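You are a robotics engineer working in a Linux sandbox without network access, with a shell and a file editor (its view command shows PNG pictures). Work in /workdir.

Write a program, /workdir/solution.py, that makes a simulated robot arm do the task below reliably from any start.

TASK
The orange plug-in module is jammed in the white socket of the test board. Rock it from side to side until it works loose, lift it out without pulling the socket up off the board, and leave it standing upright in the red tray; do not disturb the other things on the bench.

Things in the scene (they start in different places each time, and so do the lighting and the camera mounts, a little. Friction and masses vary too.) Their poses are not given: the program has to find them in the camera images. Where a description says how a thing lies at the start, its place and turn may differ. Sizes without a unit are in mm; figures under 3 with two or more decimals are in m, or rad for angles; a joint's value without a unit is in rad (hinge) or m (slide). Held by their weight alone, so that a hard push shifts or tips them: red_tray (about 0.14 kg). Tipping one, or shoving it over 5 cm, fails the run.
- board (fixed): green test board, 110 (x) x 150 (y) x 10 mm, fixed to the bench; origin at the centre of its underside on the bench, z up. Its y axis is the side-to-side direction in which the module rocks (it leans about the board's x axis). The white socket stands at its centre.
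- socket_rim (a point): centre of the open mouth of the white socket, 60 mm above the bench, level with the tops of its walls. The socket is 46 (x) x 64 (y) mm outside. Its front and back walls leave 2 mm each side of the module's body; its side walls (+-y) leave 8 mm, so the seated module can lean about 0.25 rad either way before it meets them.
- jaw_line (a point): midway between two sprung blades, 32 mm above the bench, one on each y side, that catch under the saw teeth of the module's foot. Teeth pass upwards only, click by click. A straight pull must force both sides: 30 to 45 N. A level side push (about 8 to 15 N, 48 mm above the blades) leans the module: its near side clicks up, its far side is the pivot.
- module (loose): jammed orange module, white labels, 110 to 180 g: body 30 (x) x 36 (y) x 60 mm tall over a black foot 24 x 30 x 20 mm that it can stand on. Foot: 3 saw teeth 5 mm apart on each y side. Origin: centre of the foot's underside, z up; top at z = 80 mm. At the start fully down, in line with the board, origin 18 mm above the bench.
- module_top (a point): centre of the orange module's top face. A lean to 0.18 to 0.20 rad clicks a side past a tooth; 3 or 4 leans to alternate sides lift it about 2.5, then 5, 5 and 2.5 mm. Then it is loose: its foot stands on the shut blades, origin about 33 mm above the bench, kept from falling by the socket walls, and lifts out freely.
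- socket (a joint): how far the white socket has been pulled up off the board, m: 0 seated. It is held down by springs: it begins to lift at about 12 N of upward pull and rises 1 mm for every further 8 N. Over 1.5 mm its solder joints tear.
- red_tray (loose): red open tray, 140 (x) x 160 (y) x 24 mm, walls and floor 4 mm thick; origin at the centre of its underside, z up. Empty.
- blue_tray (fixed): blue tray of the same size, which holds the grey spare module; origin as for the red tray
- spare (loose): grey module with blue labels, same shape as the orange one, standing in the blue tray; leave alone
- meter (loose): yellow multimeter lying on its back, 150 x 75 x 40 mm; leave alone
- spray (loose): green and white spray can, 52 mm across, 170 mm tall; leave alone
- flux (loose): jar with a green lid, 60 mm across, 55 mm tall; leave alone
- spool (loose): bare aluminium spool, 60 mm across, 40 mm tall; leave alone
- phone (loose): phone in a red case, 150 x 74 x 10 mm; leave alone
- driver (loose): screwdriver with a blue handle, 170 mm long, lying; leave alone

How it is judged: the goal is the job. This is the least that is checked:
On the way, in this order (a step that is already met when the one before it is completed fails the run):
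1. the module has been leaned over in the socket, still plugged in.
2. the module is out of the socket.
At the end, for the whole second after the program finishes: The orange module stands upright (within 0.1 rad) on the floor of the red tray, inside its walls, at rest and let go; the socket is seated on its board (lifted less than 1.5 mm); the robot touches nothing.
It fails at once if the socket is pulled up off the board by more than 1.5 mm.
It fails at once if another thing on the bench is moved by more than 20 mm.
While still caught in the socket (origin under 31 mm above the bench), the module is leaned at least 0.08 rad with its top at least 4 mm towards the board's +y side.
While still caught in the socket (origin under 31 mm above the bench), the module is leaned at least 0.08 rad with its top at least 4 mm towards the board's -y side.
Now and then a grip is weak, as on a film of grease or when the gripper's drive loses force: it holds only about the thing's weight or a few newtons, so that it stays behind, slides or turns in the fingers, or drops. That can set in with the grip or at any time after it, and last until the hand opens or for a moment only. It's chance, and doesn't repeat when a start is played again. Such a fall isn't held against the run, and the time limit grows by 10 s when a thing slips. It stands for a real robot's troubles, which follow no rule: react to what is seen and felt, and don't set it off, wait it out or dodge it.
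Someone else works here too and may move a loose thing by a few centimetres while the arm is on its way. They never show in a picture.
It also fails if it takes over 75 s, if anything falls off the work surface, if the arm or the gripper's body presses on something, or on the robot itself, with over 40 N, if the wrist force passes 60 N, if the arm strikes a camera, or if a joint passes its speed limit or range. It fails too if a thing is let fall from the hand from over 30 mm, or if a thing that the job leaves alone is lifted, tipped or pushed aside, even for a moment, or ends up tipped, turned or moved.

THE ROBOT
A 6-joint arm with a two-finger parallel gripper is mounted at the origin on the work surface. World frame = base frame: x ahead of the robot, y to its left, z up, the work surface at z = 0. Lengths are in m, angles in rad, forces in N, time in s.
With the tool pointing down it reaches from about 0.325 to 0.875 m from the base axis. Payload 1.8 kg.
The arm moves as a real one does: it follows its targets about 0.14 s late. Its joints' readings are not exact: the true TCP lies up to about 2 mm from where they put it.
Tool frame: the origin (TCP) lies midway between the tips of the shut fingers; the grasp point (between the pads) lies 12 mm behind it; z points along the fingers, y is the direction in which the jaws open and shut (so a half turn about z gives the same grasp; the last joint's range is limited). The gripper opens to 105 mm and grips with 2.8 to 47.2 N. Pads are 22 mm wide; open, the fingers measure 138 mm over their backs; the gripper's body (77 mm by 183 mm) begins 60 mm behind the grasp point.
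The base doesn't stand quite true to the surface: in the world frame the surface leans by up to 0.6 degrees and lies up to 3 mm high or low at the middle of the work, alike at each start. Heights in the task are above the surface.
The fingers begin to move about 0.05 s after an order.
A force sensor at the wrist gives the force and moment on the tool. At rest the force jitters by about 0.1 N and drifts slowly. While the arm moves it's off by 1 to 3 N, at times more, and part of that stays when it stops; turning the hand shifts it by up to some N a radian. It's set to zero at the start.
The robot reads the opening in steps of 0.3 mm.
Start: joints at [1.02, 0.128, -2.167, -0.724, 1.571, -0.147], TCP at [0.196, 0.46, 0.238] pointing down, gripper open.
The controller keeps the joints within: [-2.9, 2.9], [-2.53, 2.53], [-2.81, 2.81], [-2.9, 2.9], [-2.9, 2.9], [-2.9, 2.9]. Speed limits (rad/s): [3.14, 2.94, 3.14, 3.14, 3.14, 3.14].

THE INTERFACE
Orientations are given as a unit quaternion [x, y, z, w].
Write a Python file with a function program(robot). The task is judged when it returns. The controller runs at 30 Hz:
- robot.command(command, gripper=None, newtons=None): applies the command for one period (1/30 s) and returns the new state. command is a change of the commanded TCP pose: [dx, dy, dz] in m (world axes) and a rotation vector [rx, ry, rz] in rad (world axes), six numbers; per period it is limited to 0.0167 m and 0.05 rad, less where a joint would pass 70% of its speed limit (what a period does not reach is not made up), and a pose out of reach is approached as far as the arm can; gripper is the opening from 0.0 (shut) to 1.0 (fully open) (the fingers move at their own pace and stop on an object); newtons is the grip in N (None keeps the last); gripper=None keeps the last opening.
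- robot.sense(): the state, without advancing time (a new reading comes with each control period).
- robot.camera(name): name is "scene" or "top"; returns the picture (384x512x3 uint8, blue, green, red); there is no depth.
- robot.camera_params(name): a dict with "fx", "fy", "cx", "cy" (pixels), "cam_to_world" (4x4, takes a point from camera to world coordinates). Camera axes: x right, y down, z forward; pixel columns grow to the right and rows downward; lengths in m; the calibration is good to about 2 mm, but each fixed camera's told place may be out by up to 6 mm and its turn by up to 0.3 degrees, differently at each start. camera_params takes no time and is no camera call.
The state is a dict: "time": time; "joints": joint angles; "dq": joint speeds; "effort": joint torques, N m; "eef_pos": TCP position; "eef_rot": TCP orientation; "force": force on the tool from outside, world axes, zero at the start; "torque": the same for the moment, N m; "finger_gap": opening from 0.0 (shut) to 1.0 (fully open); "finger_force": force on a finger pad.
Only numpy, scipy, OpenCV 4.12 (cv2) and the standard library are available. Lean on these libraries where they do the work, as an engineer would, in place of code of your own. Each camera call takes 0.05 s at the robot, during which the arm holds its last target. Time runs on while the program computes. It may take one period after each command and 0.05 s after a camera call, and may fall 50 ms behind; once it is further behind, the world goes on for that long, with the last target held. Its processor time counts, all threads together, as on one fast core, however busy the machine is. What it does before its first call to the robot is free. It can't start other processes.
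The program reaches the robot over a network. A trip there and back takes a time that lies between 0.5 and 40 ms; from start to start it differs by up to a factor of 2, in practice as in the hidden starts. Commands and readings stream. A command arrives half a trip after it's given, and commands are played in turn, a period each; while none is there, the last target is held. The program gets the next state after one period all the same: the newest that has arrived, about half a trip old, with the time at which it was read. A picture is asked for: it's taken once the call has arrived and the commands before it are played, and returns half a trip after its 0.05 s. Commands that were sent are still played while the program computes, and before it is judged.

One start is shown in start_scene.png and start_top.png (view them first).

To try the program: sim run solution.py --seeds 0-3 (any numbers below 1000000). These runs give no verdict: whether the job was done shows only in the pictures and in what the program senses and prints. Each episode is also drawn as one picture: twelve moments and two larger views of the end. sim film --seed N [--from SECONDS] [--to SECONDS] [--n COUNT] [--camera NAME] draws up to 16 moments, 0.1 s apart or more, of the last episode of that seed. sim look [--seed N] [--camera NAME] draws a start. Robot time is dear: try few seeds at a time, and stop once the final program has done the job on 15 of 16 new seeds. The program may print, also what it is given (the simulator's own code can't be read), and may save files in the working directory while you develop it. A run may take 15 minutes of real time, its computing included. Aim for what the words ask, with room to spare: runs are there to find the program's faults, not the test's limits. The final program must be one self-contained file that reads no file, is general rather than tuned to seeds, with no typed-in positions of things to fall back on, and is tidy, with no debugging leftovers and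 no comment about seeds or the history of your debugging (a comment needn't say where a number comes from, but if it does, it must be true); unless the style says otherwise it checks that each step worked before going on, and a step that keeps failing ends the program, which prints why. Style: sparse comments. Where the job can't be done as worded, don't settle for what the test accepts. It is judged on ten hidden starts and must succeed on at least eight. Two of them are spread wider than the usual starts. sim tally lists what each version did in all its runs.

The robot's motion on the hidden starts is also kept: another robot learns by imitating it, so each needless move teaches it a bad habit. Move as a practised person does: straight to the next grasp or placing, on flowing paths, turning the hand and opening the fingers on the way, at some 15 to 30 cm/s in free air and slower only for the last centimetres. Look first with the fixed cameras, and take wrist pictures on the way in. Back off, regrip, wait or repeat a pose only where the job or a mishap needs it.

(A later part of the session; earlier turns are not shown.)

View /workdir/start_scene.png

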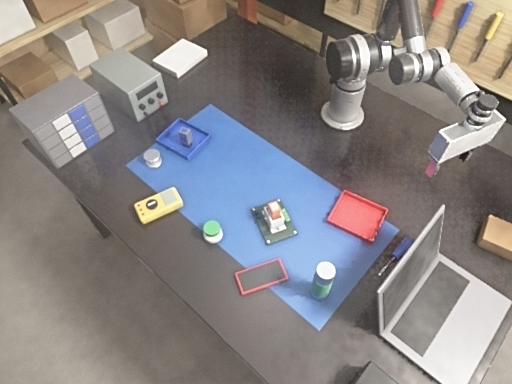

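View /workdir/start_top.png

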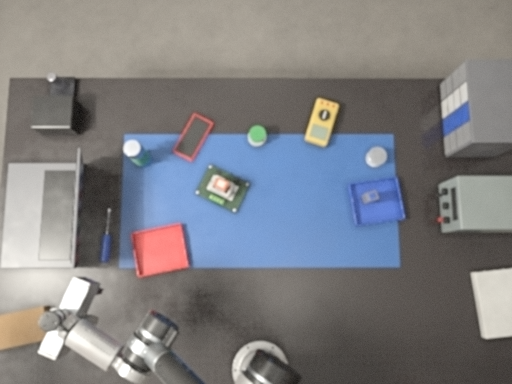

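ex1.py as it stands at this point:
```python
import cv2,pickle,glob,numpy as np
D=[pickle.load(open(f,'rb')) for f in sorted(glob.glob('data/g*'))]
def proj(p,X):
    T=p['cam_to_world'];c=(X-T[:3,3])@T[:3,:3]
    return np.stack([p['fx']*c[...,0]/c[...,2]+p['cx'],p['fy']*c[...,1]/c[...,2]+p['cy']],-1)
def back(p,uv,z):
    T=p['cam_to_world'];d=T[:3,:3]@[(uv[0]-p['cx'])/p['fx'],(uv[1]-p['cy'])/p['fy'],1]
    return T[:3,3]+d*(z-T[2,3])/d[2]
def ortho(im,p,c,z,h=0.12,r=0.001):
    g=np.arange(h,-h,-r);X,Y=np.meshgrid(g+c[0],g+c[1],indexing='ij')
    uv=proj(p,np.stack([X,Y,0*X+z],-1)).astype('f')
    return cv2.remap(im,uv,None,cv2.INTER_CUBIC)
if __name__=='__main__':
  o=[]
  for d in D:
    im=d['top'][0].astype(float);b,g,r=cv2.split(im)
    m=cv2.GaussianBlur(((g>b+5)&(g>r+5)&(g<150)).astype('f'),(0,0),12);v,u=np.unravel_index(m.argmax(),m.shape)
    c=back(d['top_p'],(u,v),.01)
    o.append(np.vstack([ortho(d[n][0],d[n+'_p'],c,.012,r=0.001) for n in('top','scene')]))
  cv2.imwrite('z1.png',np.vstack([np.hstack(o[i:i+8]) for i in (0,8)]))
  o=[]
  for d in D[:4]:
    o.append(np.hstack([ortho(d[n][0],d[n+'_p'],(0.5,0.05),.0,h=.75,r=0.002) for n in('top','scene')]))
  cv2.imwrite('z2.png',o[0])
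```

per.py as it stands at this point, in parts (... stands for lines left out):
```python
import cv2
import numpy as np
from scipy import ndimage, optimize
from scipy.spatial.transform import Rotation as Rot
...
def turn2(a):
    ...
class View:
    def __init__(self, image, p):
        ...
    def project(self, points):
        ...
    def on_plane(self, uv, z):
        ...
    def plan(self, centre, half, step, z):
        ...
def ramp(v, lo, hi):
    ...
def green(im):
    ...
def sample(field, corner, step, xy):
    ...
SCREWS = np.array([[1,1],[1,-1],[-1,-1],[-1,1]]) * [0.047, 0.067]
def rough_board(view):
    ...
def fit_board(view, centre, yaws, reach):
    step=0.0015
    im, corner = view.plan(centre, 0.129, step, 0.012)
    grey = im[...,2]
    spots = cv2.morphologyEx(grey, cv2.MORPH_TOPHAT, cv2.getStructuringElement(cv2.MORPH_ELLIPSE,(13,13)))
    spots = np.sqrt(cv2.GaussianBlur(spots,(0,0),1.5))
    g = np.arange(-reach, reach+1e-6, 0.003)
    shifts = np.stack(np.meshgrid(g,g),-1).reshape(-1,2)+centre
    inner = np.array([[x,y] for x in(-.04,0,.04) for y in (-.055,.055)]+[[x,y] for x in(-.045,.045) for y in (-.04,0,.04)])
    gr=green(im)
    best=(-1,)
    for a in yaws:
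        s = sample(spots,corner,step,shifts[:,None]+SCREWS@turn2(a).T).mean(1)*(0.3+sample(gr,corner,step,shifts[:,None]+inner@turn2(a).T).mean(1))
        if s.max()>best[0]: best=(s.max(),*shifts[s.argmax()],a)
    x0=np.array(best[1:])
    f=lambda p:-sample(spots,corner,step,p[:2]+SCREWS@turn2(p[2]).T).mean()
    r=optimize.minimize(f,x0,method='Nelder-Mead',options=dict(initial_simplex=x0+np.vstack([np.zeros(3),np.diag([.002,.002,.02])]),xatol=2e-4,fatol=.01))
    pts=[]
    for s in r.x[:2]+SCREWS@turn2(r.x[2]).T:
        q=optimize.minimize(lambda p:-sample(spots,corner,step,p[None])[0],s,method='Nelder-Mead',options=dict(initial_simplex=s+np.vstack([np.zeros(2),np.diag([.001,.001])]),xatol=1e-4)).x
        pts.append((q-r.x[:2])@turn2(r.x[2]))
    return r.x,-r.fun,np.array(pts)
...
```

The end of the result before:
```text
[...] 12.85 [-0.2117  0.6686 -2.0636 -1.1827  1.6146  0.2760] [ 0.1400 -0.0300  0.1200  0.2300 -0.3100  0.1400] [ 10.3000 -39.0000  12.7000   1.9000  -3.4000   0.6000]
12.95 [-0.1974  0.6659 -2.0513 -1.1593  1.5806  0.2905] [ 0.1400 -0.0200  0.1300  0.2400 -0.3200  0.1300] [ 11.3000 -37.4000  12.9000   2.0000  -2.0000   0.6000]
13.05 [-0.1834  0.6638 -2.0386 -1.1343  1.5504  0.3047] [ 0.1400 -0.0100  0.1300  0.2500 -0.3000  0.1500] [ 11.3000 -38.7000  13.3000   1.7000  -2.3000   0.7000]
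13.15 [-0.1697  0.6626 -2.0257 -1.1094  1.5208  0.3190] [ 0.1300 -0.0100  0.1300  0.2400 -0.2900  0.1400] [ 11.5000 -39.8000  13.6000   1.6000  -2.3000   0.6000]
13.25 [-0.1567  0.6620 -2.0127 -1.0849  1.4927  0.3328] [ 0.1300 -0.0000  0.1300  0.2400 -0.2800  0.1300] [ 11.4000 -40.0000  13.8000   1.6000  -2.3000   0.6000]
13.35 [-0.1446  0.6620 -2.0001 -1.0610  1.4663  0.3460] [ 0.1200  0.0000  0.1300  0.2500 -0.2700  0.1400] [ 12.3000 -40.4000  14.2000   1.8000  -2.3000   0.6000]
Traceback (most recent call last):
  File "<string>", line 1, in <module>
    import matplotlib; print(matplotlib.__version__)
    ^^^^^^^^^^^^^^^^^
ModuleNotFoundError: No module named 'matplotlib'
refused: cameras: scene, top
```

```bash
cd /workdir; cat > solution.py <<'E'
"""Rock the jammed module out of its socket and stand it in the red tray."""
import cv2
import numpy as np
from scipy import ndimage, optimize
from scipy.spatial.transform import Rotation as Rot

cv2.setNumThreads(1)

DT = 1 / 30
UP = np.array([0.0, 0.0, 1.0])
STROKE = 0.105
BLADES, RIM, LOOSE_FOOT = 0.032, 0.060, 0.033
GRIP_HEIGHT = 0.071
MODULE_WIDTH = 0.036
TRAY_HALF, TRAY_FLOOR = np.array([0.070, 0.080]), 0.004
SCREWS = np.array([[1, 1], [1, -1], [-1, -1], [-1, 1]]) * [0.047, 0.067]
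LEAN, LEAN_RATE, PRESS = 0.22, 0.36, 6.0
FIRM, LIGHT = 42.0, 25.0


class Failed(Exception):
    pass


class Slipped(Exception):
    pass


def turn2(a):
    return np.array([[np.cos(a), -np.sin(a)], [np.sin(a), np.cos(a)]])


def ramp(v, lo, hi):
    return np.clip((v - lo) / (hi - lo), 0, 1)


def ease(u):
    u = np.clip(u, 0, 1)
    return u * u * (3 - 2 * u)


def wrap(a, period):
    return (a + period / 2) % period - period / 2


def hand_down(yaw):
    return Rot.from_euler('xz', [np.pi, yaw])


# ---------------------------------------------------------------- vision

class Camera:
    def __init__(self, robot, name):
        self.robot, self.name = robot, name
        p = robot.camera_params(name)
        self.K = np.array([[p['fx'], 0, p['cx']], [0, p['fy'], p['cy']], [0, 0, 1]])
        pose = np.array(p['cam_to_world'])
        self.R, self.eye = pose[:3, :3], pose[:3, 3]
        self.snap()

    def snap(self):
        self.image = self.robot.camera(self.name)

    def project(self, points):
        q = (points - self.eye) @ self.R @ self.K.T
        return q[..., :2] / q[..., 2:]

    def plan(self, centre, half, step, z):
        """The picture laid on the level plane z, rows along x and columns along y, and its corner."""
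        n = int(round(2 * half / step)) + 1
        corner = np.asarray(centre[:2]) - half
        axes = np.column_stack([[0, step, 0], [step, 0, 0], np.append(corner, z) - self.eye])
        plan = cv2.warpPerspective(self.image, self.K @ self.R.T @ axes, (n, n),
                                   flags=cv2.INTER_LINEAR | cv2.WARP_INVERSE_MAP)
        return plan.astype(np.float32), corner


def green(im):
    b, g, r = cv2.split(im)
    return ramp((g - np.maximum(b, r)) / (g + 20), 0.02, 0.08)


def red(im):
    b, g, r = cv2.split(im)
    return ramp((r - np.maximum(b, g)) / (r + 20), 0.12, 0.25) * ramp((g - b) / (r + 20), 0.12, 0.07)


def blue(im):
    b, g, r = cv2.split(im)
    return ramp((b - r) / (b + 20), 0.12, 0.22)


def sample(field, corner, step, xy):
    return ndimage.map_coordinates(field, np.moveaxis((xy - corner) / step, -1, 0), order=1)


def peak(score, corner, step):
    return corner + step * np.array(np.unravel_index(score.argmax(), score.shape))


def polish(cost, start, steps, tolerance):
    simplex = np.vstack([np.zeros(len(start)), np.eye(len(start))])
    fit = optimize.minimize(lambda u: cost(start + u * steps), simplex[0], method='Nelder-Mead',
                            options=dict(initial_simplex=simplex, xatol=tolerance, fatol=np.inf))
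    return start + fit.x * steps, fit.fun


def true_up(camera):
    """Shift the camera so that the robot's round base flange is seen at the origin."""
    step = 0.0015
    plan, corner = camera.plan((0, 0), 0.135, step, 0.006)
    angles = np.linspace(-1.9, 1.9, 48) + np.arctan2(camera.eye[1], camera.eye[0])
    rays = np.column_stack([np.cos(angles), np.sin(angles)])
    radii = np.arange(0.06, 0.115, 0.0005)
    profiles = sample(plan.mean(2), corner, step, rays[:, None] * radii[:, None])
    edge = rays * radii[ndimage.gaussian_filter1d(profiles, 4, axis=1, order=1).argmin(1), None]
    fit = optimize.least_squares(lambda p: np.linalg.norm(edge - p[:2], axis=1) - p[2],
                                 [0, 0, 0.085], loss='cauchy', f_scale=0.001)
    if np.mean(np.abs(fit.fun) < 0.0015) > 0.6 and np.linalg.norm(fit.x[:2]) < 0.02:
        camera.eye[:2] -= fit.x[:2]


def spot_board(camera):
    """Rough place of the board: a pale core in a green ring."""
    step = 0.005
    plan, corner = camera.plan((0.55, 0), 0.45, step, 0.012)
    r = np.hypot(*np.mgrid[-16:17, -16:17]) * step
    ring, core = np.float32((r > 0.04) & (r < 0.07)), np.float32(r < 0.022)
    pale = ramp(plan[..., 2] - plan[..., 0], -15, 0) * ramp(plan[..., 2], 90, 150)
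    score = cv2.filter2D(green(plan), -1, ring / ring.sum()) * cv2.filter2D(pale, -1, core / core.sum())
    if score.max() < 0.06:
        raise Failed('the board is not in view')
    return peak(score, corner, step)


def fit_board(camera, near, yaws):
    """(x, y, yaw) of the board from its four corner screws."""
    step = 0.0015
    plan, corner = camera.plan(near, 0.129, step, 0.012)
    disc = cv2.getStructuringElement(cv2.MORPH_ELLIPSE, (13, 13))
    spots = np.sqrt(cv2.GaussianBlur(cv2.morphologyEx(plan[..., 2], cv2.MORPH_TOPHAT, disc), (0, 0), 1.5))
    laminate = green(plan)
    border = np.array([[x, y] for x in (-0.04, 0, 0.04) for y in (-0.055, 0.055)]
                      + [[x, y] for x in (-0.045, 0.045) for y in (-0.04, 0, 0.04)])
    centres = near + np.mgrid[-8:9, -8:9].reshape(2, -1).T * 0.003

    def mean(field, points, at, yaw):
        return sample(field, corner, step, at[..., None, :] + points @ turn2(yaw).T).mean(-1)

    scores = np.array([mean(spots, SCREWS, centres, a) * (0.3 + mean(laminate, border, centres, a)) for a in yaws])
    i, j = np.unravel_index(scores.argmax(), scores.shape)
    return polish(lambda p: -mean(spots, SCREWS, p[:2], p[2]), np.append(centres[j], yaws[i]),
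                  np.array([0.002, 0.002, 0.02]), 0.05)[0]


def find_tray(cameras, last=None):
    """(x, y, yaw) of the red tray; where it is partly hidden, the fit nearest to the last one."""
    if last is None:
        step = 0.008
        plan, corner = cameras[0].plan((0.5, 0), 0.68, step, 0.012)
        near, yaws = peak(cv2.blur(red(plan), (15, 15)), corner, step), np.arange(-1.57, 1.57, 0.1)
    else:
        near, yaws = last[:2], last[2] + np.arange(-4, 5) * 0.1
    step, reach = 0.004, 20
    plans = [c.plan(near, 0.2, step, 0.012)[0] for c in cameras]
    seen = np.max([red(p) for p in plans], axis=0)
    evidence = seen - (1 - seen) * np.max([blue(p) for p in plans], axis=0)
    cells = np.moveaxis(np.mgrid[-30:31, -30:31], 0, -1) * step
    shift = np.hypot(*np.mgrid[-reach:reach + 1, -reach:reach + 1]) * step
    best = (-np.inf,)
    for yaw in yaws:
        shape = np.float32(ramp((TRAY_HALF - np.abs(cells @ turn2(yaw))).min(-1), -step, step))
        score = cv2.matchTemplate(evidence, shape / shape.sum(), cv2.TM_CCORR)
        if last is not None:
            score = score - 0.5 * shift - 0.03 * abs(yaw - last[2])
        if score.max() > best[0]:
            best = (score.max(), *peak(score, near - reach * step, step), yaw)
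    if last is None and best[0] < 0.4:
        raise Failed('the red tray is not in view')
    return np.array(best[1:]) if best[0] > 0.15 else last


def find_can(cameras):
    """Place of the spray can, the one loose thing tall enough to meet the gripper's body, or None."""
    step, score = 0.006, 1.0
    for camera in cameras:
        cap, corner = camera.plan((0.55, 0), 0.6, step, 0.168)
        white = ramp(cap.min(2), 110, 190) * ramp(np.ptp(cap, axis=2), 45, 25)
        body = np.mean([green(camera.plan((0.55, 0), 0.6, step, z)[0]) for z in (0.03, 0.06)], axis=0)
        score = score * cv2.blur(white, (6, 6)) * (0.1 + cv2.blur(body, (5, 5)))
    return peak(score, corner, step) if score.max() > 0.03 else None


# ---------------------------------------------------------------- motion

def rounded(points, radius):
    """Closely spaced points along a polyline with its corners rounded."""
    points = np.array(points)
    out = [points[0]]
    u = np.linspace(0, 1, 30)[:, None]
    for a, b, c in zip(points, points[1:], points[2:]):
        enter, leave = (b + (e - b) * min(0.5, radius / (np.linalg.norm(e - b) + 1e-9)) for e in (a, c))
        out.extend((1 - u) ** 2 * enter + 2 * u * (1 - u) * b + u ** 2 * leave)
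    out = np.array(out + [points[-1]])
    s = np.append(0, np.cumsum(np.linalg.norm(np.diff(out, axis=0), axis=1)))
    even = np.linspace(0, s[-1], max(int(s[-1] / 0.001), 4))
    return np.column_stack([np.interp(even, s, axis) for axis in out.T])


def schedule(path, speed, first, last, creep, least_time, accel=0.7):
    """One point of the path for each period; the last `creep` metres are made at speed `last`."""
    ds = max(np.linalg.norm(path[1] - path[0]), 1e-6)
    s = np.arange(len(path)) * ds
    bend = np.pad(np.linalg.norm(np.diff(path, 2, axis=0), axis=1), 1) / ds ** 2
    limit = np.minimum(speed, np.sqrt(accel / (bend + 1e-6)))
    limit[s >= s[-1] - creep] = last
    limit[0] = first
    v = np.sqrt((limit ** 2 + 2 * accel * np.abs(s[:, None] - s)).min(1))
    t = np.append(0, np.cumsum(2 * ds / (v[1:] + v[:-1])))
    t *= max(1, least_time / t[-1])
    along = np.interp(np.arange(-2, t[-1] / DT + 3) * DT, t, s)
    along = np.convolve(np.pad(along, 2, mode='edge'), [1 / 9, 2 / 9, 3 / 9, 2 / 9, 1 / 9], 'valid')[1:]
    return np.column_stack([np.interp(along, s, axis) for axis in path.T])


class Arm:
    def __init__(self, robot):
        self.robot = robot
        self.state = robot.sense()
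        self.target, self.attitude = self.pos, self.rot
        self.zero = np.zeros(3)
        self.opening = self.newtons = None

    @property
    def pos(self):
        return np.array(self.state['eef_pos'])

    @property
    def rot(self):
        return Rot.from_quat(self.state['eef_rot'])

    @property
    def force(self):
        return self.state['force'] - self.zero

    @property
    def gap(self):
        return self.state['finger_gap'] * STROKE

    def fingers(self, gap, newtons=None):
        self.opening, self.newtons = gap / STROKE, newtons

    def step(self, target=None, attitude=None):
        target = self.target if target is None else target
        attitude = self.attitude if attitude is None else attitude
        move, turn = target - self.target, (attitude * self.attitude.inv()).as_rotvec()
        move = move * min(1, 0.015 / (np.linalg.norm(move) + 1e-12))
        turn = turn * min(1, 0.045 / (np.linalg.norm(turn) + 1e-12))
        self.state = self.robot.command(np.append(move, turn), self.opening, self.newtons)
        self.target, self.attitude = self.target + move, Rot.from_rotvec(turn) * self.attitude

    def tare(self, periods):
        readings = []
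        for _ in range(periods):
            self.step()
            readings.append(self.state['force'])
        self.zero = np.mean(readings[-3:], axis=0)

    def route(self, points, attitude=None, radius=0.04, speed=0.28, first=0.01, last=0.01, creep=0.0,
              turning=(0.0, 0.8)):
        """Poses, one a period, through the points; the hand turns during the share `turning` of the time."""
        start = self.attitude
        turn = np.zeros(3) if attitude is None else (attitude * start.inv()).as_rotvec()
        least_time = 1.5 * np.linalg.norm(turn) / 1.2 / (turning[1] - turning[0])
        track = schedule(rounded([self.target, *points], radius), speed, first, last, creep, least_time)
        for k, point in enumerate(track, 1):
            yield point, Rot.from_rotvec(turn * ease(ramp(k / len(track), *turning))) * start

    def go(self, points, attitude=None, **style):
        for pose in self.route(points, attitude, **style):
            self.step(*pose)


# ---------------------------------------------------------------- the job

class Job:
    def __init__(self, robot):
        self.cameras = top, scene = Camera(robot, 'top'), Camera(robot, 'scene')
        true_up(top)
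        self.board = fit_board(top, spot_board(top), np.arange(-1.57, 1.57, 0.06))
        scene.eye[:2] += (self.board - fit_board(scene, self.board[:2], self.board[2:]))[:2]
        self.tray = find_tray(self.cameras)
        self.can = find_can(self.cameras)
        self.arm = Arm(robot)
        self.frame = Rot.from_euler('z', self.board[2])
        self.leans = 0
        self.width = None

    def grip(self):
        """Shut the fingers, giving way sideways so that they centre on the module."""
        arm = self.arm
        arm.fingers(0, FIRM)
        arm.tare(5)
        side, firm = arm.attitude.apply([0, 1, 0]), 0
        for _ in range(30):
            push = arm.force @ side
            arm.step(arm.target + side * np.clip(push * 0.0015, -0.02, 0.02) * DT)
            firm += arm.state['finger_force'] > FIRM / 2
            if firm >= 2 and abs(push) < 4:
                break
        self.width = arm.gap

    def lean_to(self, angles):
        """Rock about the blades through the angles, pressing lightly so that the socket is never pulled."""
        arm, frame = self.arm, self.frame
        axis = frame.apply([-1, 0, 0])
        upright = hand_down(self.board[2])
        angle = (arm.attitude * upright.inv()).as_rotvec() @ axis
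        lever = (arm.pos[2] - BLADES) / np.cos(angle)
        pivot = arm.target - Rot.from_rotvec(axis * angle).apply(UP * lever)
        give = np.zeros(3)
        for goal in angles:
            start, n = angle, int((abs(goal - angle) / LEAN_RATE + 0.2) / DT)
            for k in range(1, n + 1):
                before, angle = angle, start + (goal - start) * (1 - np.cos(np.pi * k / n)) / 2
                error = frame.inv().apply(arm.force) - UP * PRESS
                pivot += frame.apply(error * [0.0003, 0.0004, 0.0004 if error[2] > 0 else 0.0009]) * DT
                give += 0.5 * (UP * 0.00012 * min(error[2], 0) - give)
                lever += 0.007 * abs(angle - before)
                tilt = Rot.from_rotvec(axis * angle)
                arm.step(pivot + give + tilt.apply(UP * lever), tilt * upright)

    def ease_out(self):
        """Draw the module up with a few newtons at most; True if it comes."""
        arm = self.arm
        start = arm.pos[2]
        for _ in range(60):
            force = arm.force
            arm.step(arm.target + np.clip((force + UP * 7) * [0.0006, 0.0006, 0.002], -0.03, 0.016) * DT)
            if arm.pos[2] > start + 0.004 and force[2] > -4.5:
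                return True
        return False

    def run(self):
        arm = self.arm
        at = np.append(self.board[:2], GRIP_HEIGHT)
        arm.fingers(0.07)
        arm.go([at + UP * 0.075, at], hand_down(self.board[2]))
        self.grip()
        self.lean_to([LEAN, -LEAN, LEAN, -0.01])
        hang = arm.pos[2] - LOOSE_FOOT
        if not self.ease_out():
            raise Failed('stuck')
        for c in self.cameras:
            c.snap()
        self.tray = find_tray(self.cameras, self.tray)
        spot = np.append(self.tray[:2], hang + TRAY_FLOOR)
        snapped = False
        for pose in arm.route([np.append(arm.target[:2], hang + 0.105), spot + UP * 0.075, spot + UP * 0.03], hand_down(self.board[2]), radius=0.03, last=0.04):
            arm.step(*pose)
        for c in self.cameras:
            c.snap()
        self.tray = find_tray(self.cameras, self.tray)
        arm.tare(2)
        while arm.force[2] < 3 and arm.target[2] > 0.03:
            arm.step(arm.target - UP * 0.035 * DT)
        arm.step(np.append(arm.target[:2], arm.pos[2]))
        arm.fingers(0.065)
        for _ in range(7):
            arm.step()
        arm.go([arm.target + UP * 0.10])
        for c in self.cameras:
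            c.snap()


def program(robot):
    try:
        Job(robot).run()
    except Failed as why:
        print('Stopped:', why)
E
cat > harness.txt <<'E'

import pickle as _pk, sys as _sys, os as _os, time as _tm
_program = program
class _Spy:
    def __init__(s, r): s.r, s.L, s.I, s.job = r, [], [], None
    def who(s):
        f=_sys._getframe(2); n=[]
        while f:
            me=f.f_locals.get('self')
            if isinstance(me, Job): s.job=me; n.append(f.f_code.co_name)
            f=f.f_back
        return n[0] if n else ''
    def sense(s): return s.r.sense()
    def camera_params(s, n): return s.r.camera_params(n)
    def camera(s, n):
        im=s.r.camera(n); s.I.append((n, s.r.sense()['time'], s.who(), im, s.r.sense())); return im
    def command(s, c, g=None, n=None):
        tag=s.who()
        if 'hook' in globals(): c,g,n=hook(s,tag,c,g,n)
        st=s.r.command(c,g,n); a=s.job.arm
        s.L.append(dict(st, tag=tag, cp=a.target+c[:3], zero=a.zero.copy(), g=g)); return st
def program(robot):
    spy=_Spy(robot)
    try: _program(spy)
    finally:
        j=spy.job
        name='logs/%s_%d_%d.pkl'%(RUN,round(j.board[0]*1000),round(j.board[1]*1000))
        _pk.dump(dict(L=spy.L,I=spy.I,board=j.board,tray=j.tray,can=j.can,cams={c.name:(c.K,c.R,c.eye) for c in j.cameras}),open(name,'wb'))
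        r=[s for s in spy.L if s['tag'] in('lean_to','ease_out')]
        f=np.array([s['force']-s['zero'] for s in r]).reshape(-1,3)
        if len(f): print(name,'board',j.board.round(3),'tray',j.tray.round(3),'pull %.1f press %.1f side %.1f'%(-f[:,2].min(),f[:,2].max(),np.linalg.norm(f[:,:2],axis=1).max()))
E
cat > dev.sh <<'E'
#!/bin/bash
# dev.sh name seeds [hook file]
(cat solution.py; echo "RUN='$1'"; [ -n "$3" ] && cat $3; cat harness.txt) > dev.py
sim run dev.py --seeds $2 | sed 's/(forces smoothed.*limit)//' | grep -v 'printed:'
E
chmod +x dev.sh
cat > plot.py <<'E'
import pickle,sys,cv2,numpy as np,glob
from scipy.spatial.transform import Rotation as Rot
def panel(t,ys,lo,hi,title,grid,W=900,H=150):
    im=np.full((H,W,3),255,np.uint8);X=(t-t[0])/(t[-1]-t[0])*W
    Y=lambda y:(hi-y)/(hi-lo)*H
    for g in np.arange(np.ceil(lo/grid)*grid,hi,grid):
        cv2.line(im,(0,int(Y(g))),(W,int(Y(g))),(150,)*3 if abs(g)<1e-9 else (225,)*3);cv2.putText(im,'%g'%round(g,3),(W-35,int(Y(g))),0,.35,(0,0,0))
    for s in range(int(t[0])+1,int(t[-1])+1):
        x=int((s-t[0])/(t[-1]-t[0])*W);cv2.line(im,(x,0),(x,H),(225,)*3);cv2.putText(im,str(s),(x,H-2),0,.35,(0,0,0))
    for y,c in zip(ys,[(0,0,220),(0,150,0),(220,0,0),(0,150,220)]): cv2.polylines(im,[np.int32(np.c_[X,Y(y)])],False,c,1,cv2.LINE_AA)
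    cv2.putText(im,title,(3,12),0,.45,(0,0,0));im[-1]=0;return im
cols=[]
for f in sys.argv[1:]:
    d=pickle.load(open(f,'rb'));L=d['L'];B=Rot.from_euler('z',d['board'][2]).inv();g=lambda k:np.array([s[k] for s in L])
    t=g('time');F=B.apply(g('force')-g('zero'));o=np.r_[d['board'][:2],0];P=B.apply(g('eef_pos')-o)*1000;C=B.apply(g('cp')-o)*1000
    th=B.apply(Rot.from_quat(g('eef_rot')).apply([0,0,-1]))[:,1]
    v=np.linalg.norm(np.gradient(P,t,axis=0),axis=1)
    cols.append(np.vstack([panel(t,F.T,-20,35,f+' F xyz',10),panel(t,[P[:,2]-71,C[:,2]-71,P[:,1]-(P[:,2]-32)*np.tan(th),P[:,0]],-15,25,'z, zcmd, pivot y, x',5),panel(t,[th*100,g('finger_gap')*105-36,v/10],-25,35,'lean*100, gap-36, v cm/s',10)]))
if len(cols)%2:cols.append(cols[0]*0)
cv2.imwrite('z1.png',np.vstack([np.hstack(cols[i:i+2]) for i in range(0,len(cols),2)]))
E
python3 - <<'E'
from solution import *
from ex1 import D
import time
np.set_printoptions(precision=3,suppress=True)
class R:
    def __init__(s,d):s.d=d
    def camera(s,n):return s.d[n][0]
    def camera_params(s,n):return s.d[n+'_p']
    def sense(s):return s.d['s']
for d in D:
    t=time.time();j=Job(R(d));print(j.board,j.tray,j.can,round(time.time()-t,3))
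E
./dev.sh a 0-3; python3 plot.py logs/a_*
```

View /workdir/z1.png

```text
[ 0.586 -0.019  0.449] [0.564 0.376 0.03 ] [0.706 0.39 ] 0.064
[ 0.585 -0.039 -0.482] [ 0.436 -0.26  -0.27 ] [0.616 0.462] 0.058
[ 0.581  0.057 -0.409] [ 0.444 -0.384 -0.17 ] [0.73  0.384] 0.059
[ 0.637  0.004 -0.225] [ 0.508 -0.3   -0.17 ] [0.802 0.456] 0.063
[ 0.671  0.008 -0.42 ] [0.62  0.284 0.03 ] [0.616 0.444] 0.057
[ 0.478 -0.055  0.081] [ 0.392 -0.392  0.03 ] [0.694 0.45 ] 0.056
[ 0.593  0.097 -0.117] [ 0.364 -0.204  0.23 ] [0.628 0.414] 0.056
[0.509 0.108 0.287] [ 0.44 -0.44 -0.17] [0.652 0.432] 0.057
[ 0.555 -0.056 -0.272] [ 0.46  0.22 -0.17] [0.682 0.462] 0.059
[0.627 0.014 0.276] [ 0.304 -0.372 -0.27 ] [0.634 0.456] 0.058
[ 0.639  0.081 -0.354] [ 0.552  0.404 -0.07 ] [0.688 0.384] 0.058
[ 0.514 -0.106 -0.464] [0.4  0.4  0.03] [0.682 0.426] 0.058
[ 0.416  0.16  -0.327] [0.616 0.22  0.03 ] [0.682 0.42 ] 0.057
[ 0.533 -0.013 -0.239] [0.552 0.248 0.23 ] [0.712 0.444] 0.057
[ 0.543 -0.123  0.362] [ 0.4    0.424 -0.27 ] [0.682 0.384] 0.057
[ 0.55  -0.066 -0.453] [0.5  0.32 0.23] [0.694 0.432] 0.059
seed 0: ran (14.62 s, 0.06 s of it while the program computed)
  peaks : {'wrist_N': 29.46, 'joint_speed': 0.28}
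    logs/a_585_-39.pkl board [ 0.585 -0.039 -0.482] tray [ 0.436 -0.256 -0.27 ] pull 5.9 press 25.2 side 14.6
seed 1: ran (15.32 s, 0.06 s of it while the program computed)
  peaks : {'wrist_N': 26.39, 'joint_speed': 0.24}
    logs/a_585_-19.pkl board [ 0.585 -0.019  0.449] tray [0.564 0.376 0.03 ] pull 7.6 press 29.0 side 15.1
seed 2: ran (14.95 s, 0.06 s of it while the program computed)
  peaks : {'wrist_N': 32.08, 'joint_speed': 0.24}; upsets: ['red_tray was moved 19 mm at 10.4 s']
    logs/a_581_57.pkl board [ 0.581  0.057 -0.409] tray [ 0.464 -0.38  -0.17 ] pull 13.3 press 32.3 side 12.2
seed 3: ran (15.35 s, 0.06 s of it while the program computed)
  peaks : {'wrist_N': 38.3, 'joint_speed': 0.24}; upsets: ['red_tray was moved 25 mm at 10.3 s']
    logs/a_478_-55.pkl board [ 0.478 -0.055  0.08 ] tray [ 0.376 -0.364 -0.07 ] pull 14.2 press 22.9 side 13.5
seed 0 drawn, picture: /workdir/pics/film_21_0.png
seed 1 drawn, picture: /workdir/pics/film_21_1.png
seed 2 drawn, picture: /workdir/pics/film_21_2.png
seed 3 drawn, picture: /workdir/pics/film_21_3.png
4 run
```

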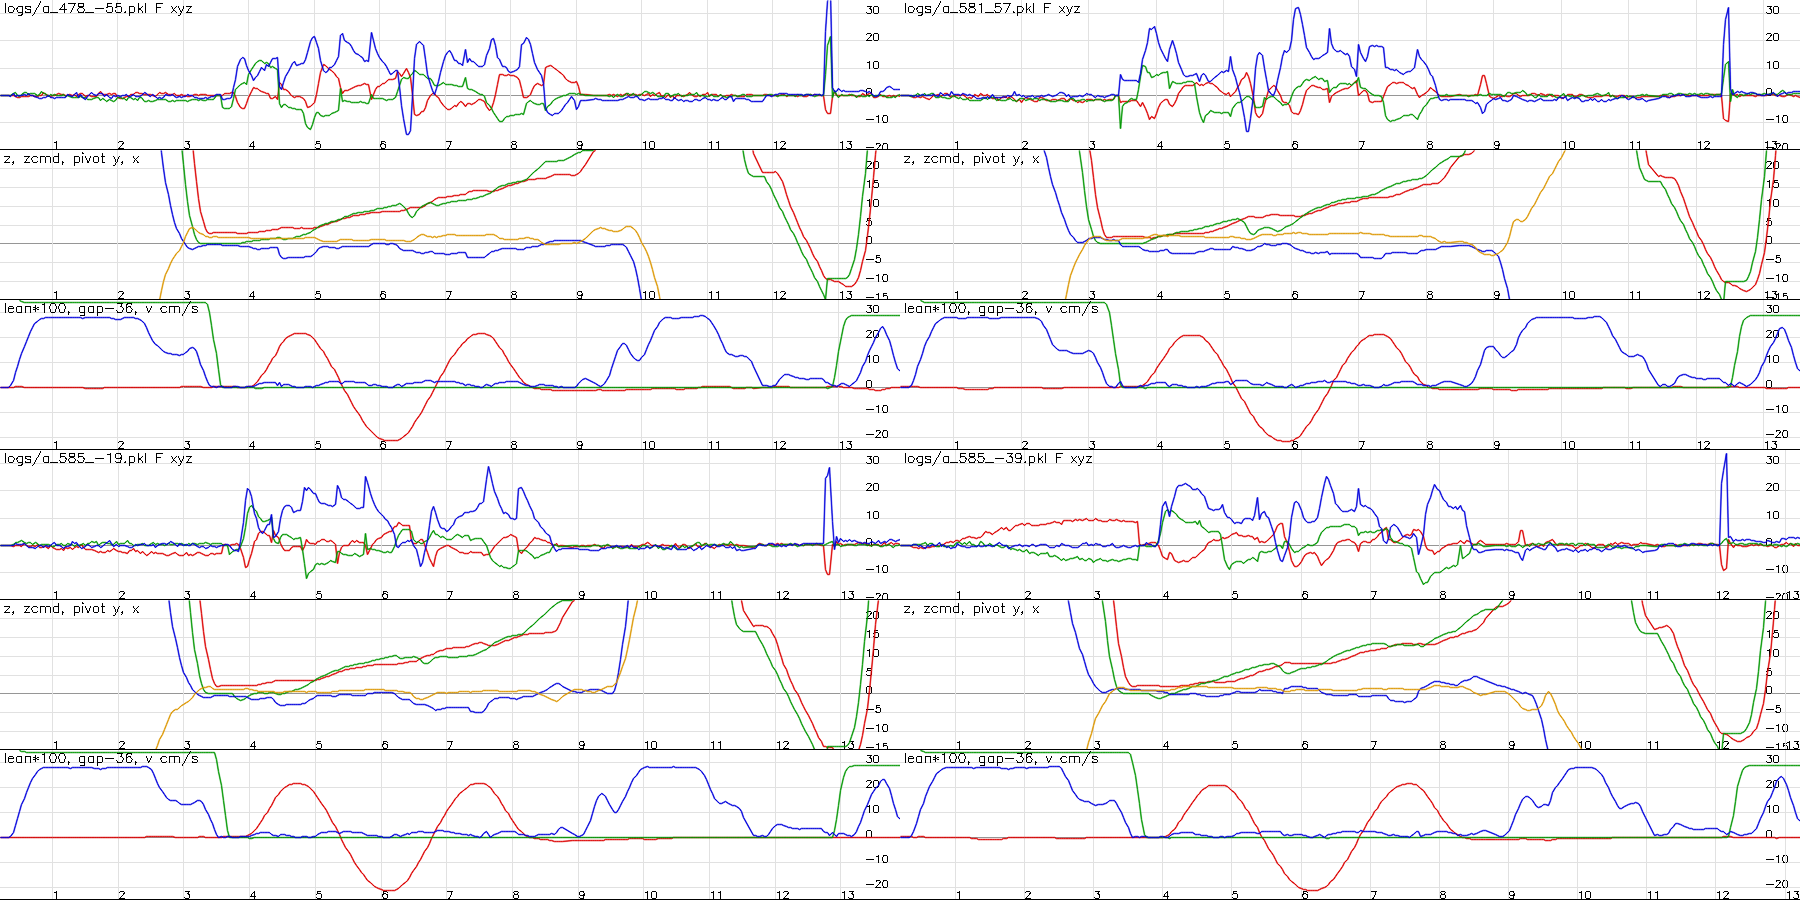

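```bash
cd /workdir; cat > ims.py <<'E'
import pickle,sys,cv2,numpy as np
rows=[]
for f in sys.argv[1:]:
    d=pickle.load(open(f,'rb'));r=[]
    for n,t,w,im,s in d['I'][2:]:
        K,R,eye=d['cams'][n];q=(np.r_[d['tray'][:2],.02]-eye)@R@K.T;u=q[:2]/q[2]
        c=cv2.resize(cv2.getRectSubPix(im,(100,100),tuple(map(float,u))),None,fx=3,fy=3,interpolation=cv2.INTER_CUBIC)
        cv2.putText(c,'%s %.1f'%(n,t),(3,14),0,.5,(0,255,255));r.append(c)
    rows.append(r)
n=max(map(len,rows));cv2.imwrite('z2.png',np.vstack([np.hstack(r+[r[0]*0]*(n-len(r))) for r in rows]))
E
python3 ims.py logs/a_*; python3 - <<'E'
import pickle,numpy as np
from scipy.spatial.transform import Rotation as Rot
np.set_printoptions(precision=1,suppress=True,linewidth=200,floatmode='fixed')
for f,t0,t1 in(('logs/a_478_-55.pkl',5.7,6.8),('logs/a_581_57.pkl',4.7,5.7)):
  d=pickle.load(open(f,'rb'));B=Rot.from_euler('z',d['board'][2]).inv();o=np.r_[d['board'][:2],0]
  for s in d['L']:
    if t0<s['time']<t1: print('%.2f'%s['time'],'th %.3f'%B.apply(Rot.from_quat(s['eef_rot']).apply([0,0,-1]))[1],B.apply(s['eef_pos']-o)*1000,B.apply(s['cp']-o)*1000,B.apply(s['force']-s['zero']),s['dq']*100,s['effort'][:3])
E
```

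View /workdir/z2.png

```text
5.73 th -0.131 [ 0.9 -6.9 78.8] [ 1.0 -9.9 79.4] [ 4.1 -2.8 13.9] [-18.8  -7.8  10.2  35.9  33.1 -20.7] [-10.9 -28.2   7.6]
5.77 th -0.143 [ 0.9 -7.5 78.9] [  1.0 -10.3  79.5] [ 4.4 -2.7 12.5] [-17.6  -6.6   9.7  34.3  30.9 -19.3] [-10.7 -28.4   7.7]
5.80 th -0.154 [ 0.9 -8.1 79.0] [  1.1 -10.7  79.6] [ 4.2 -3.1 12.7] [-16.3  -6.2   9.2  31.6  28.8 -18.1] [-10.4 -28.6   7.6]
5.83 th -0.164 [ 1.0 -8.7 79.0] [  1.1 -11.1  79.7] [ 4.2 -3.0 12.3] [-14.7  -5.2   8.7  29.7  25.8 -16.6] [-10.1 -28.5   7.7]
5.87 th -0.177 [ 1.2 -8.5 79.2] [  1.1 -11.4  79.7] [-1.4  0.5 22.9] [-13.5  -4.2   7.3  27.1  28.8 -12.9] [-10.2 -26.8   8.5]
5.90 th -0.185 [ 1.2 -8.9 79.3] [  1.1 -11.6  80.0] [ 0.4 -1.1 20.0] [-11.7  -4.4   7.3  24.3  20.1 -12.5] [ -9.7 -26.0   8.5]
5.93 th -0.193 [ 1.2 -9.3 79.4] [  1.1 -11.7  80.1] [ 2.0 -1.0 17.2] [-10.1  -3.8   6.4  22.3  18.0 -11.3] [ -9.5 -26.8   8.3]
5.97 th -0.199 [ 1.1 -9.6 79.4] [  1.2 -11.8  80.3] [ 3.3 -1.0 15.3] [-8.3 -3.2  5.7 19.0 14.9 -9.6] [ -9.4 -27.9   8.2]
6.00 th -0.204 [ 1.1 -9.8 79.5] [  1.2 -11.9  80.4] [ 3.4 -1.1 13.8] [-6.5 -2.8  4.5 15.6 11.3 -9.7] [ -9.4 -28.8   8.1]
6.03 th -0.208 [  1.1 -10.1  79.5] [  1.2 -11.9  80.5] [ 4.3 -1.2 12.5] [-4.9 -2.1  3.4 12.1  8.3 -6.2] [ -9.2 -29.2   8.0]
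6.07 th -0.211 [  1.0 -10.2  79.5] [  1.3 -11.8  80.6] [ 4.5 -1.5 11.7] [-3.4 -1.9  2.4  8.5  5.2 -4.9] [ -9.1 -29.6   8.0]
6.10 th -0.212 [  1.0 -10.3  79.5] [  1.3 -11.7  80.8] [ 5.1 -1.7 10.7] [-1.5 -1.2  1.2  5.1  2.3 -2.1] [ -8.9 -29.8   8.0]
6.13 th -0.213 [  0.9 -10.4  79.6] [  1.4 -11.5  80.9] [ 5.8 -1.6  9.2] [ 0.1 -0.7  0.2  1.4 -0.2  0.1] [ -8.6 -30.2   8.0]
6.17 th -0.213 [  0.9 -10.3  79.6] [  1.4 -11.3  81.0] [ 6.0 -1.5  7.9] [-0.0 -0.1  0.1  0.0 -0.2  0.0] [ -4.9 -30.7   7.3]
6.20 th -0.213 [  0.9 -10.3  79.6] [  1.5 -11.0  81.2] [ 5.9 -1.6  8.2] [-0.0 -0.1  0.0 -0.1 -0.1 -0.0] [ -0.1 -30.4   5.9]
6.23 th -0.213 [  0.9 -10.4  79.6] [  1.5 -10.7  81.3] [ 6.2 -0.8  9.0] [ 0.1 -0.1  0.3 -0.3 -4.5 -0.0] [  5.9 -29.2   4.1]
6.27 th -0.211 [  0.8 -10.8  79.6] [  1.6 -10.3  81.5] [8.6 1.5 9.3] [ 0.3  0.1 -0.3 -2.8 -5.4  1.8] [ 12.9 -27.6   1.8]
6.30 th -0.208 [  0.8 -11.2  79.7] [ 1.7 -9.9 81.7] [8.0 3.6 3.2] [  3.8   0.6  -1.0  -6.7 -12.5  10.0] [ 14.6 -25.6  -1.0]
6.33 th -0.202 [  0.9 -11.4  79.8] [ 1.8 -9.3 81.6] [ 7.0  5.9 -3.5] [  7.5   0.4  -0.9  -7.5 -16.9  12.4] [ 13.7 -23.1  -4.2]
6.37 th -0.196 [  0.9 -11.3  79.9] [ 1.8 -8.7 81.0] [ 8.0  6.8 -8.3] [ 10.7   0.1  -5.0 -14.1 -20.5  14.7] [ 12.7 -18.5  -3.5]
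6.40 th -0.188 [  0.7 -10.9  80.0] [ 1.9 -8.1 80.2] [  9.9   6.2 -14.2] [ 13.0   0.1  -7.8 -20.7 -24.2  16.1] [12.1 -9.7 -2.2]
6.43 th -0.178 [  0.7 -10.5  80.4] [ 2.0 -7.4 79.1] [  8.3   6.1 -14.2] [ 15.0   1.8  -9.8 -28.4 -27.8  19.2] [11.9 -1.5 -1.4]
6.47 th -0.167 [  0.6 -10.0  80.6] [ 2.1 -6.7 78.4] [  6.6   7.2 -12.7] [ 16.8   5.3 -10.4 -34.0 -29.9  19.7] [11.6  2.9 -0.4]
6.50 th -0.155 [ 0.8 -9.4 80.6] [ 2.2 -5.9 77.9] [ 0.5  8.1 -0.4] [ 18.2   8.4 -10.7 -42.3 -31.8  20.6] [11.5  4.0 -0.2]
6.53 th -0.142 [ 1.2 -9.0 80.7] [ 2.2 -5.1 78.6] [-6.9  9.0 13.7] [ 19.4  10.3 -10.3 -45.3 -34.1  20.8] [11.8  3.3  0.1]
6.57 th -0.128 [ 1.7 -8.5 80.6] [ 2.1 -4.2 79.6] [-7.5  8.8 18.5] [ 20.5  10.9  -9.3 -44.5 -36.7  22.7] [12.1 -1.3 -0.3]
6.60 th -0.114 [ 2.1 -8.0 80.6] [ 2.0 -3.4 80.3] [-7.1  7.5 19.8] [ 21.4   9.5  -8.7 -39.7 -37.5  23.4] [12.4 -6.6 -1.3]
6.63 th -0.099 [ 2.3 -7.3 80.7] [ 2.0 -2.5 80.8] [-5.8  7.7 19.2] [ 22.3   6.9  -9.0 -35.0 -40.4  23.6] [12.7 -7.8 -2.0]
6.67 th -0.084 [ 2.4 -6.6 81.0] [ 1.9 -1.6 81.2] [-5.7  7.5 18.2] [ 23.3   4.6  -9.4 -32.4 -41.9  24.4] [12.7 -5.8 -2.1]
6.70 th -0.069 [ 2.3 -5.8 81.3] [ 1.8 -0.7 81.6] [-4.4  7.1 13.1] [ 24.3   3.4 -10.0 -30.5 -43.3  25.4] [12.5 -3.0 -1.8]
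6.73 th -0.054 [ 2.0 -4.9 81.7] [ 1.8  0.2 81.8] [-1.9  6.4  7.9] [ 24.9   3.8 -10.3 -30.5 -44.3  25.9] [12.4 -1.0 -1.6]
6.77 th -0.038 [ 1.9 -3.9 82.0] [ 1.8  1.0 81.9] [0.0 6.2 4.2] [ 25.3   4.9 -10.2 -31.2 -44.8  25.9] [12.3 -0.1 -1.6]
4.73 th 0.189 [ 1.8  6.3 73.9] [-0.5  6.8 75.5] [ 4.4 -7.3  7.3] [ -9.8  -1.6 -13.9 -26.8  26.7 -14.4] [ -9.5 -42.6  -2.4]
4.77 th 0.179 [ 1.7  6.1 74.0] [-0.4  6.2 75.7] [ 4.8 -6.5  5.3] [-11.4  -2.0 -15.8 -29.4  28.1 -14.5] [ -9.8 -42.3  -2.5]
4.80 th 0.168 [ 1.7  5.8 74.1] [-0.4  5.5 75.8] [ 4.4 -5.7  5.2] [-12.7  -2.2 -17.0 -31.6  29.6 -15.7] [-10.2 -41.9  -2.6]
4.83 th 0.157 [ 1.6  5.3 74.3] [-0.3  4.8 75.9] [ 4.3 -5.7  5.7] [-14.0  -2.0 -18.4 -33.8  30.9 -16.6] [-10.3 -41.1  -2.6]
4.87 th 0.144 [ 1.7  4.8 74.5] [-0.3  4.1 76.1] [ 3.6 -6.1  6.4] [-15.1  -1.9 -19.2 -35.6  33.8 -17.4] [-10.4 -40.3  -2.5]
4.90 th 0.131 [ 1.7  4.2 74.7] [-0.3  3.3 76.3] [ 2.9 -6.3  7.2] [-16.1  -1.9 -20.0 -37.6  35.7 -18.3] [-10.5 -39.6  -2.6]
4.93 th 0.117 [ 1.7  3.6 74.9] [-0.2  2.6 76.5] [ 1.9 -6.3  8.1] [-17.1  -1.6 -20.6 -39.2  37.8 -18.9] [-10.6 -39.1  -2.6]
4.97 th 0.103 [ 1.7  2.9 75.2] [-0.2  1.8 76.6] [ 1.4 -6.5  8.8] [-17.8  -1.4 -21.1 -40.1  39.5 -19.4] [-10.7 -38.5  -2.6]
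5.00 th 0.088 [ 1.8  2.3 75.4] [-0.2  1.0 76.8] [ 0.9 -6.2  8.4] [-18.6  -1.1 -21.7 -40.5  40.9 -19.9] [-10.8 -37.9  -2.6]
5.03 th 0.072 [ 1.8  1.5 75.6] [-0.2  0.2 77.0] [ 0.3 -6.2  9.3] [-19.2  -0.6 -21.8 -41.1  42.5 -20.2] [-10.9 -37.4  -2.6]
5.07 th 0.057 [ 1.8  0.8 75.8] [-0.2 -0.6 77.1] [ 1.0 -6.4  8.6] [-19.9  -0.2 -22.0 -40.0  46.4 -20.3] [-10.9 -36.9  -2.6]
5.10 th 0.040 [ 1.8  0.1 76.0] [-0.2 -1.4 77.3] [-0.5 -7.8 14.4] [-20.3  -0.6 -22.3 -46.4  46.9 -20.4] [-10.8 -36.8  -2.7]
5.13 th 0.021 [ 1.8  0.2 76.5] [-0.2 -2.3 77.5] [ 0.2 -4.7  9.5] [-20.6   0.2 -21.2 -41.0  45.9 -21.6] [-12.1 -35.2  -3.4]
5.17 th 0.005 [ 1.8 -0.7 76.7] [-0.2 -3.0 77.6] [ 1.3 -3.3  6.7] [-20.5   0.0 -21.9 -39.3  44.1 -20.6] [-12.1 -33.4  -2.8]
5.20 th -0.011 [ 1.7 -1.5 76.9] [-0.2 -3.8 77.6] [ 2.8 -2.6  3.5] [-20.6   0.3 -21.8 -38.8  44.7 -20.4] [-11.8 -31.1  -2.8]
5.23 th -0.027 [ 1.6 -2.4 77.1] [-0.1 -4.5 77.5] [ 3.9 -2.5  1.3] [-20.8   0.4 -21.4 -37.9  44.5 -20.3] [-11.3 -28.0  -2.4]
5.27 th -0.042 [ 1.5 -3.3 77.4] [-0.1 -5.2 77.1] [ 5.7 -2.1 -2.1] [-20.8   0.2 -20.3 -35.7  44.5 -19.9] [-10.8 -23.4  -2.0]
5.30 th -0.058 [ 1.4 -4.2 77.7] [-0.0 -5.8 76.6] [ 6.7 -1.0 -8.0] [-20.4   0.3 -20.0 -34.2  43.7 -19.2] [-10.5 -17.1  -1.5]
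5.33 th -0.073 [ 1.2 -5.1 78.0] [ 0.0 -6.5 75.7] [  8.3  -0.5 -13.3] [-19.8   0.4 -19.7 -33.2  42.1 -18.5] [-10.2  -9.7  -0.8]
5.37 th -0.088 [ 1.1 -5.9 78.2] [ 0.1 -7.0 74.6] [  7.0  -0.2 -13.2] [-19.3   2.9 -18.3 -34.6  42.1 -17.5] [-10.2  -5.8  -0.2]
5.40 th -0.102 [ 1.2 -6.5 78.2] [ 0.2 -7.6 73.7] [ 4.4 -0.7 -8.5] [-18.3   5.4 -16.6 -37.5  41.3 -17.2] [-10.2  -3.8   0.1]
5.43 th -0.117 [ 1.4 -7.0 78.2] [ 0.2 -8.1 73.4] [-0.7 -2.3 -0.1] [-17.3   7.7 -15.5 -38.8  40.3 -16.0] [-10.6  -3.6   0.1]
5.47 th -0.130 [ 1.6 -7.3 78.1] [ 0.2 -8.5 73.8] [-6.2 -4.4  9.9] [-16.2   8.8 -14.1 -38.6  38.6 -14.1] [-11.1  -5.1   0.2]
5.50 th -0.144 [ 1.9 -7.5 78.0] [ 0.2 -9.0 74.5] [-7.7 -4.4 14.8] [-15.1   8.1 -11.9 -34.5  35.2 -13.2] [-11.5  -8.0  -0.2]
5.53 th -0.156 [ 2.3 -7.8 78.0] [ 0.1 -9.4 74.9] [-8.0 -4.3 15.9] [-14.4   6.4 -10.6 -28.0  30.8 -12.8] [-11.2 -10.8  -1.0]
5.57 th -0.166 [ 2.5 -8.3 78.0] [-0.0 -9.8 75.2] [-6.7 -4.0 14.6] [-13.5   4.2 -10.3 -21.7  28.4 -12.6] [-10.9 -11.3  -1.3]
5.60 th -0.178 [ 2.5 -8.2 78.3] [ -0.1 -10.1  75.4] [-3.3 -0.7  9.9] [-12.5   3.6 -10.3 -18.3  34.4 -13.2] [-11.2  -9.6  -2.2]
5.63 th -0.185 [ 2.5 -8.8 78.5] [ -0.1 -10.3  75.4] [-0.7 -1.5  6.0] [-10.9   1.3  -8.2 -13.6  20.3  -8.9] [-10.2  -9.1  -2.0]
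5.67 th -0.192 [ 2.5 -9.4 78.6] [ -0.1 -10.4  75.5] [ 1.6 -0.7  1.7] [ -9.7   0.9  -7.6 -11.5  19.5  -3.4] [-9.6 -8.7 -2.1]
```

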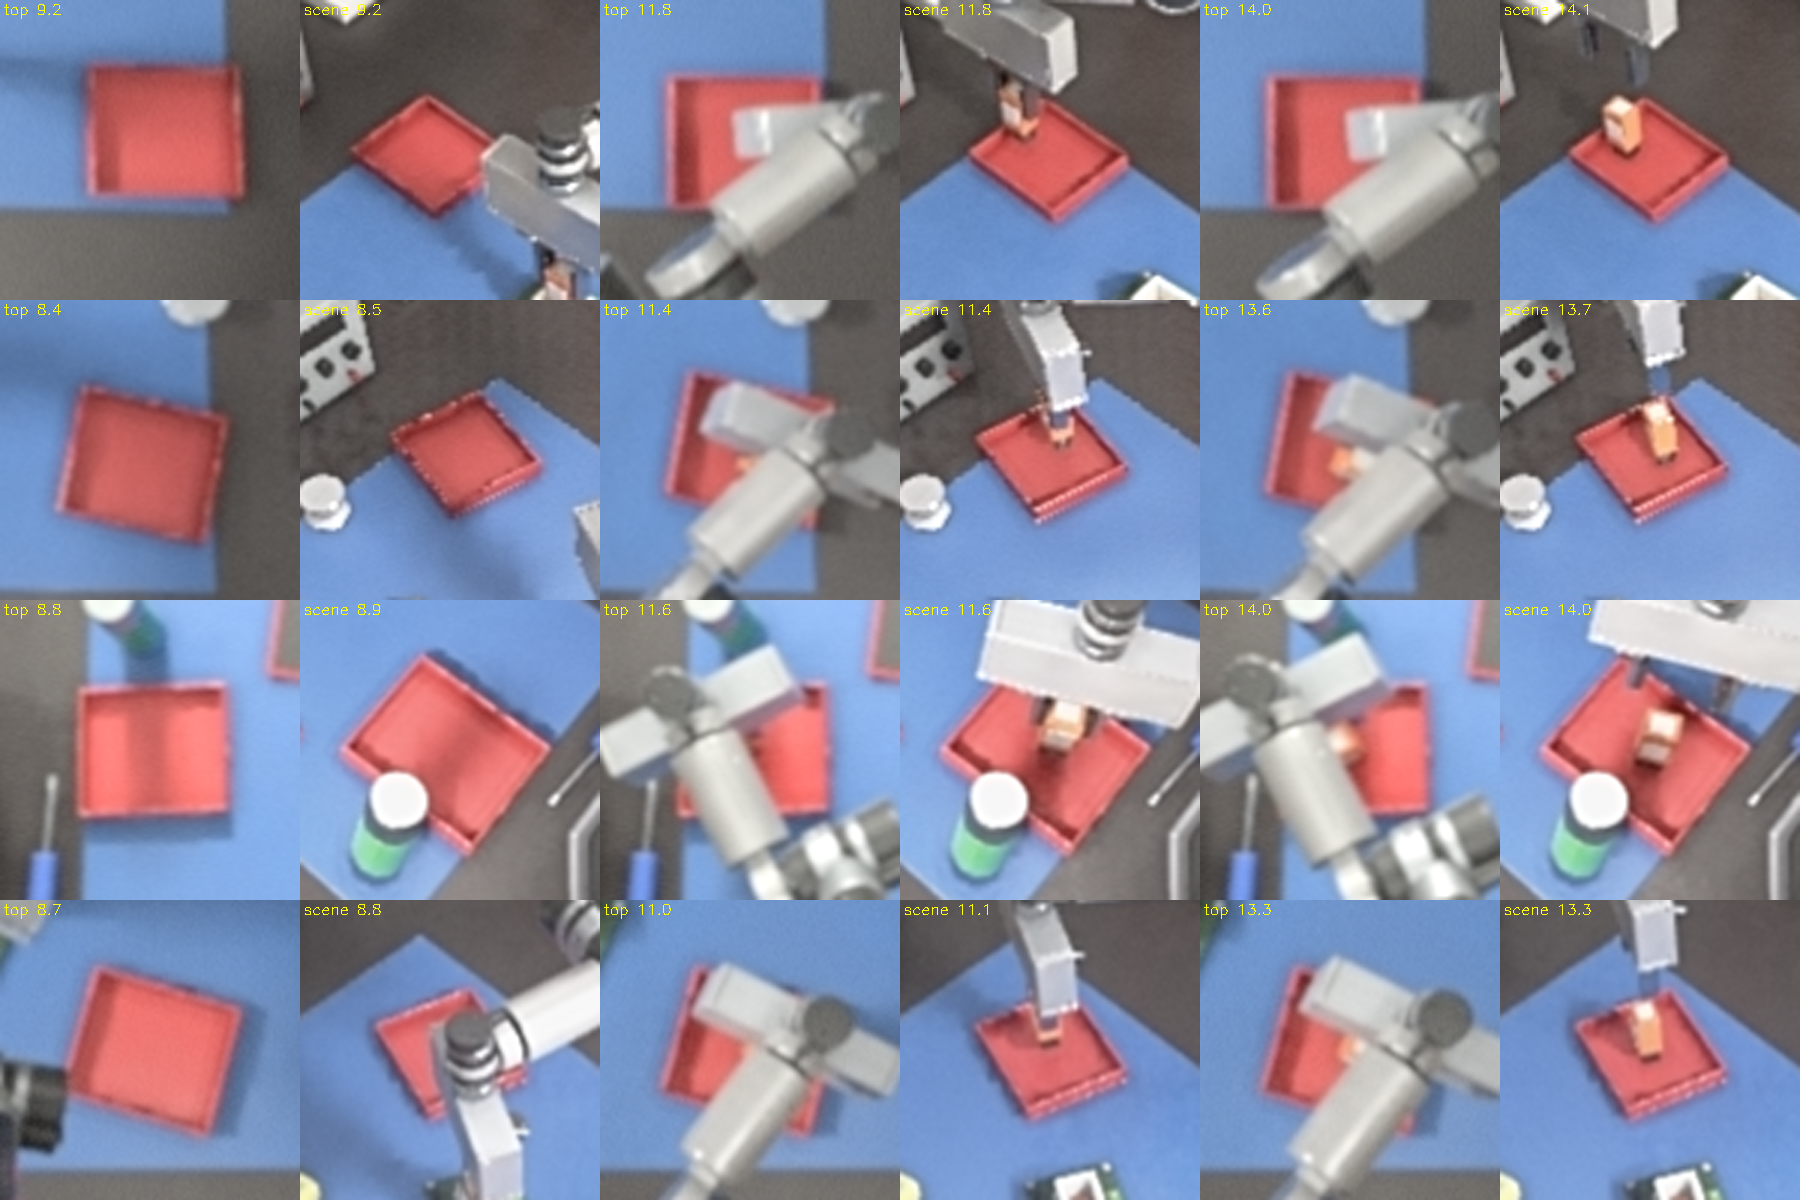

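```bash
cd /workdir; cat > kin.py <<'E'
import pickle,glob,numpy as np
from scipy.spatial.transform import Rotation as Rot
np.set_printoptions(precision=4,suppress=True,linewidth=200)
L=sum([pickle.load(open(f,'rb'))['L'] for f in glob.glob('logs/a_*')],[])[::3]
q=np.array([s['joints'] for s in L]);P=np.array([s['eef_pos'] for s in L]);R=Rot.from_quat([s['eef_rot'] for s in L])
import itertools
E=lambda ax,a:Rot.from_euler(ax,a)
for s5,a6,s6 in itertools.product((1,-1),'y',(1,-1)):
    R1=E('z',q[:,0]);R2=R1*E('y',q[:,1]);R3=R2*E('y',-q[:,2]);R4=R3*E('y',q[:,3]);R5=R4*E('z',s5*q[:,4]);R6=R5*E(a6,s6*q[:,5])
    T=R6.inv()*R;m=T.mean();e=(T*m.inv()).magnitude().max();print(s5,s6,e)
    if e<.02:
        print(m.as_matrix())
        A=np.stack([np.tile([0,0,1.],(len(q),1)),R1.apply([0,1,0]),R2.apply([0,0,1]),R3.apply([0,0,1]),R4.apply([0,0,1]),R5.apply([0,1,0])],-1).reshape(-1,6)
        x=np.linalg.lstsq(A,P.ravel(),rcond=None)[0];print(x,np.abs(A@x-P.ravel()).max())
E
python3 kin.py
```

```text
1 1 1.7007165215059323
1 -1 9.305364597889227e-16
[[-0. -1.  0.]
 [-0. -0. -1.]
 [ 1. -0. -0.]]
[ 0.277   0.0731  0.3937  0.3212  0.2038 -0.2162] 7.771561172376096e-16
-1 1 0.43533933085064325
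-1 -1 1.6993245774902046
```

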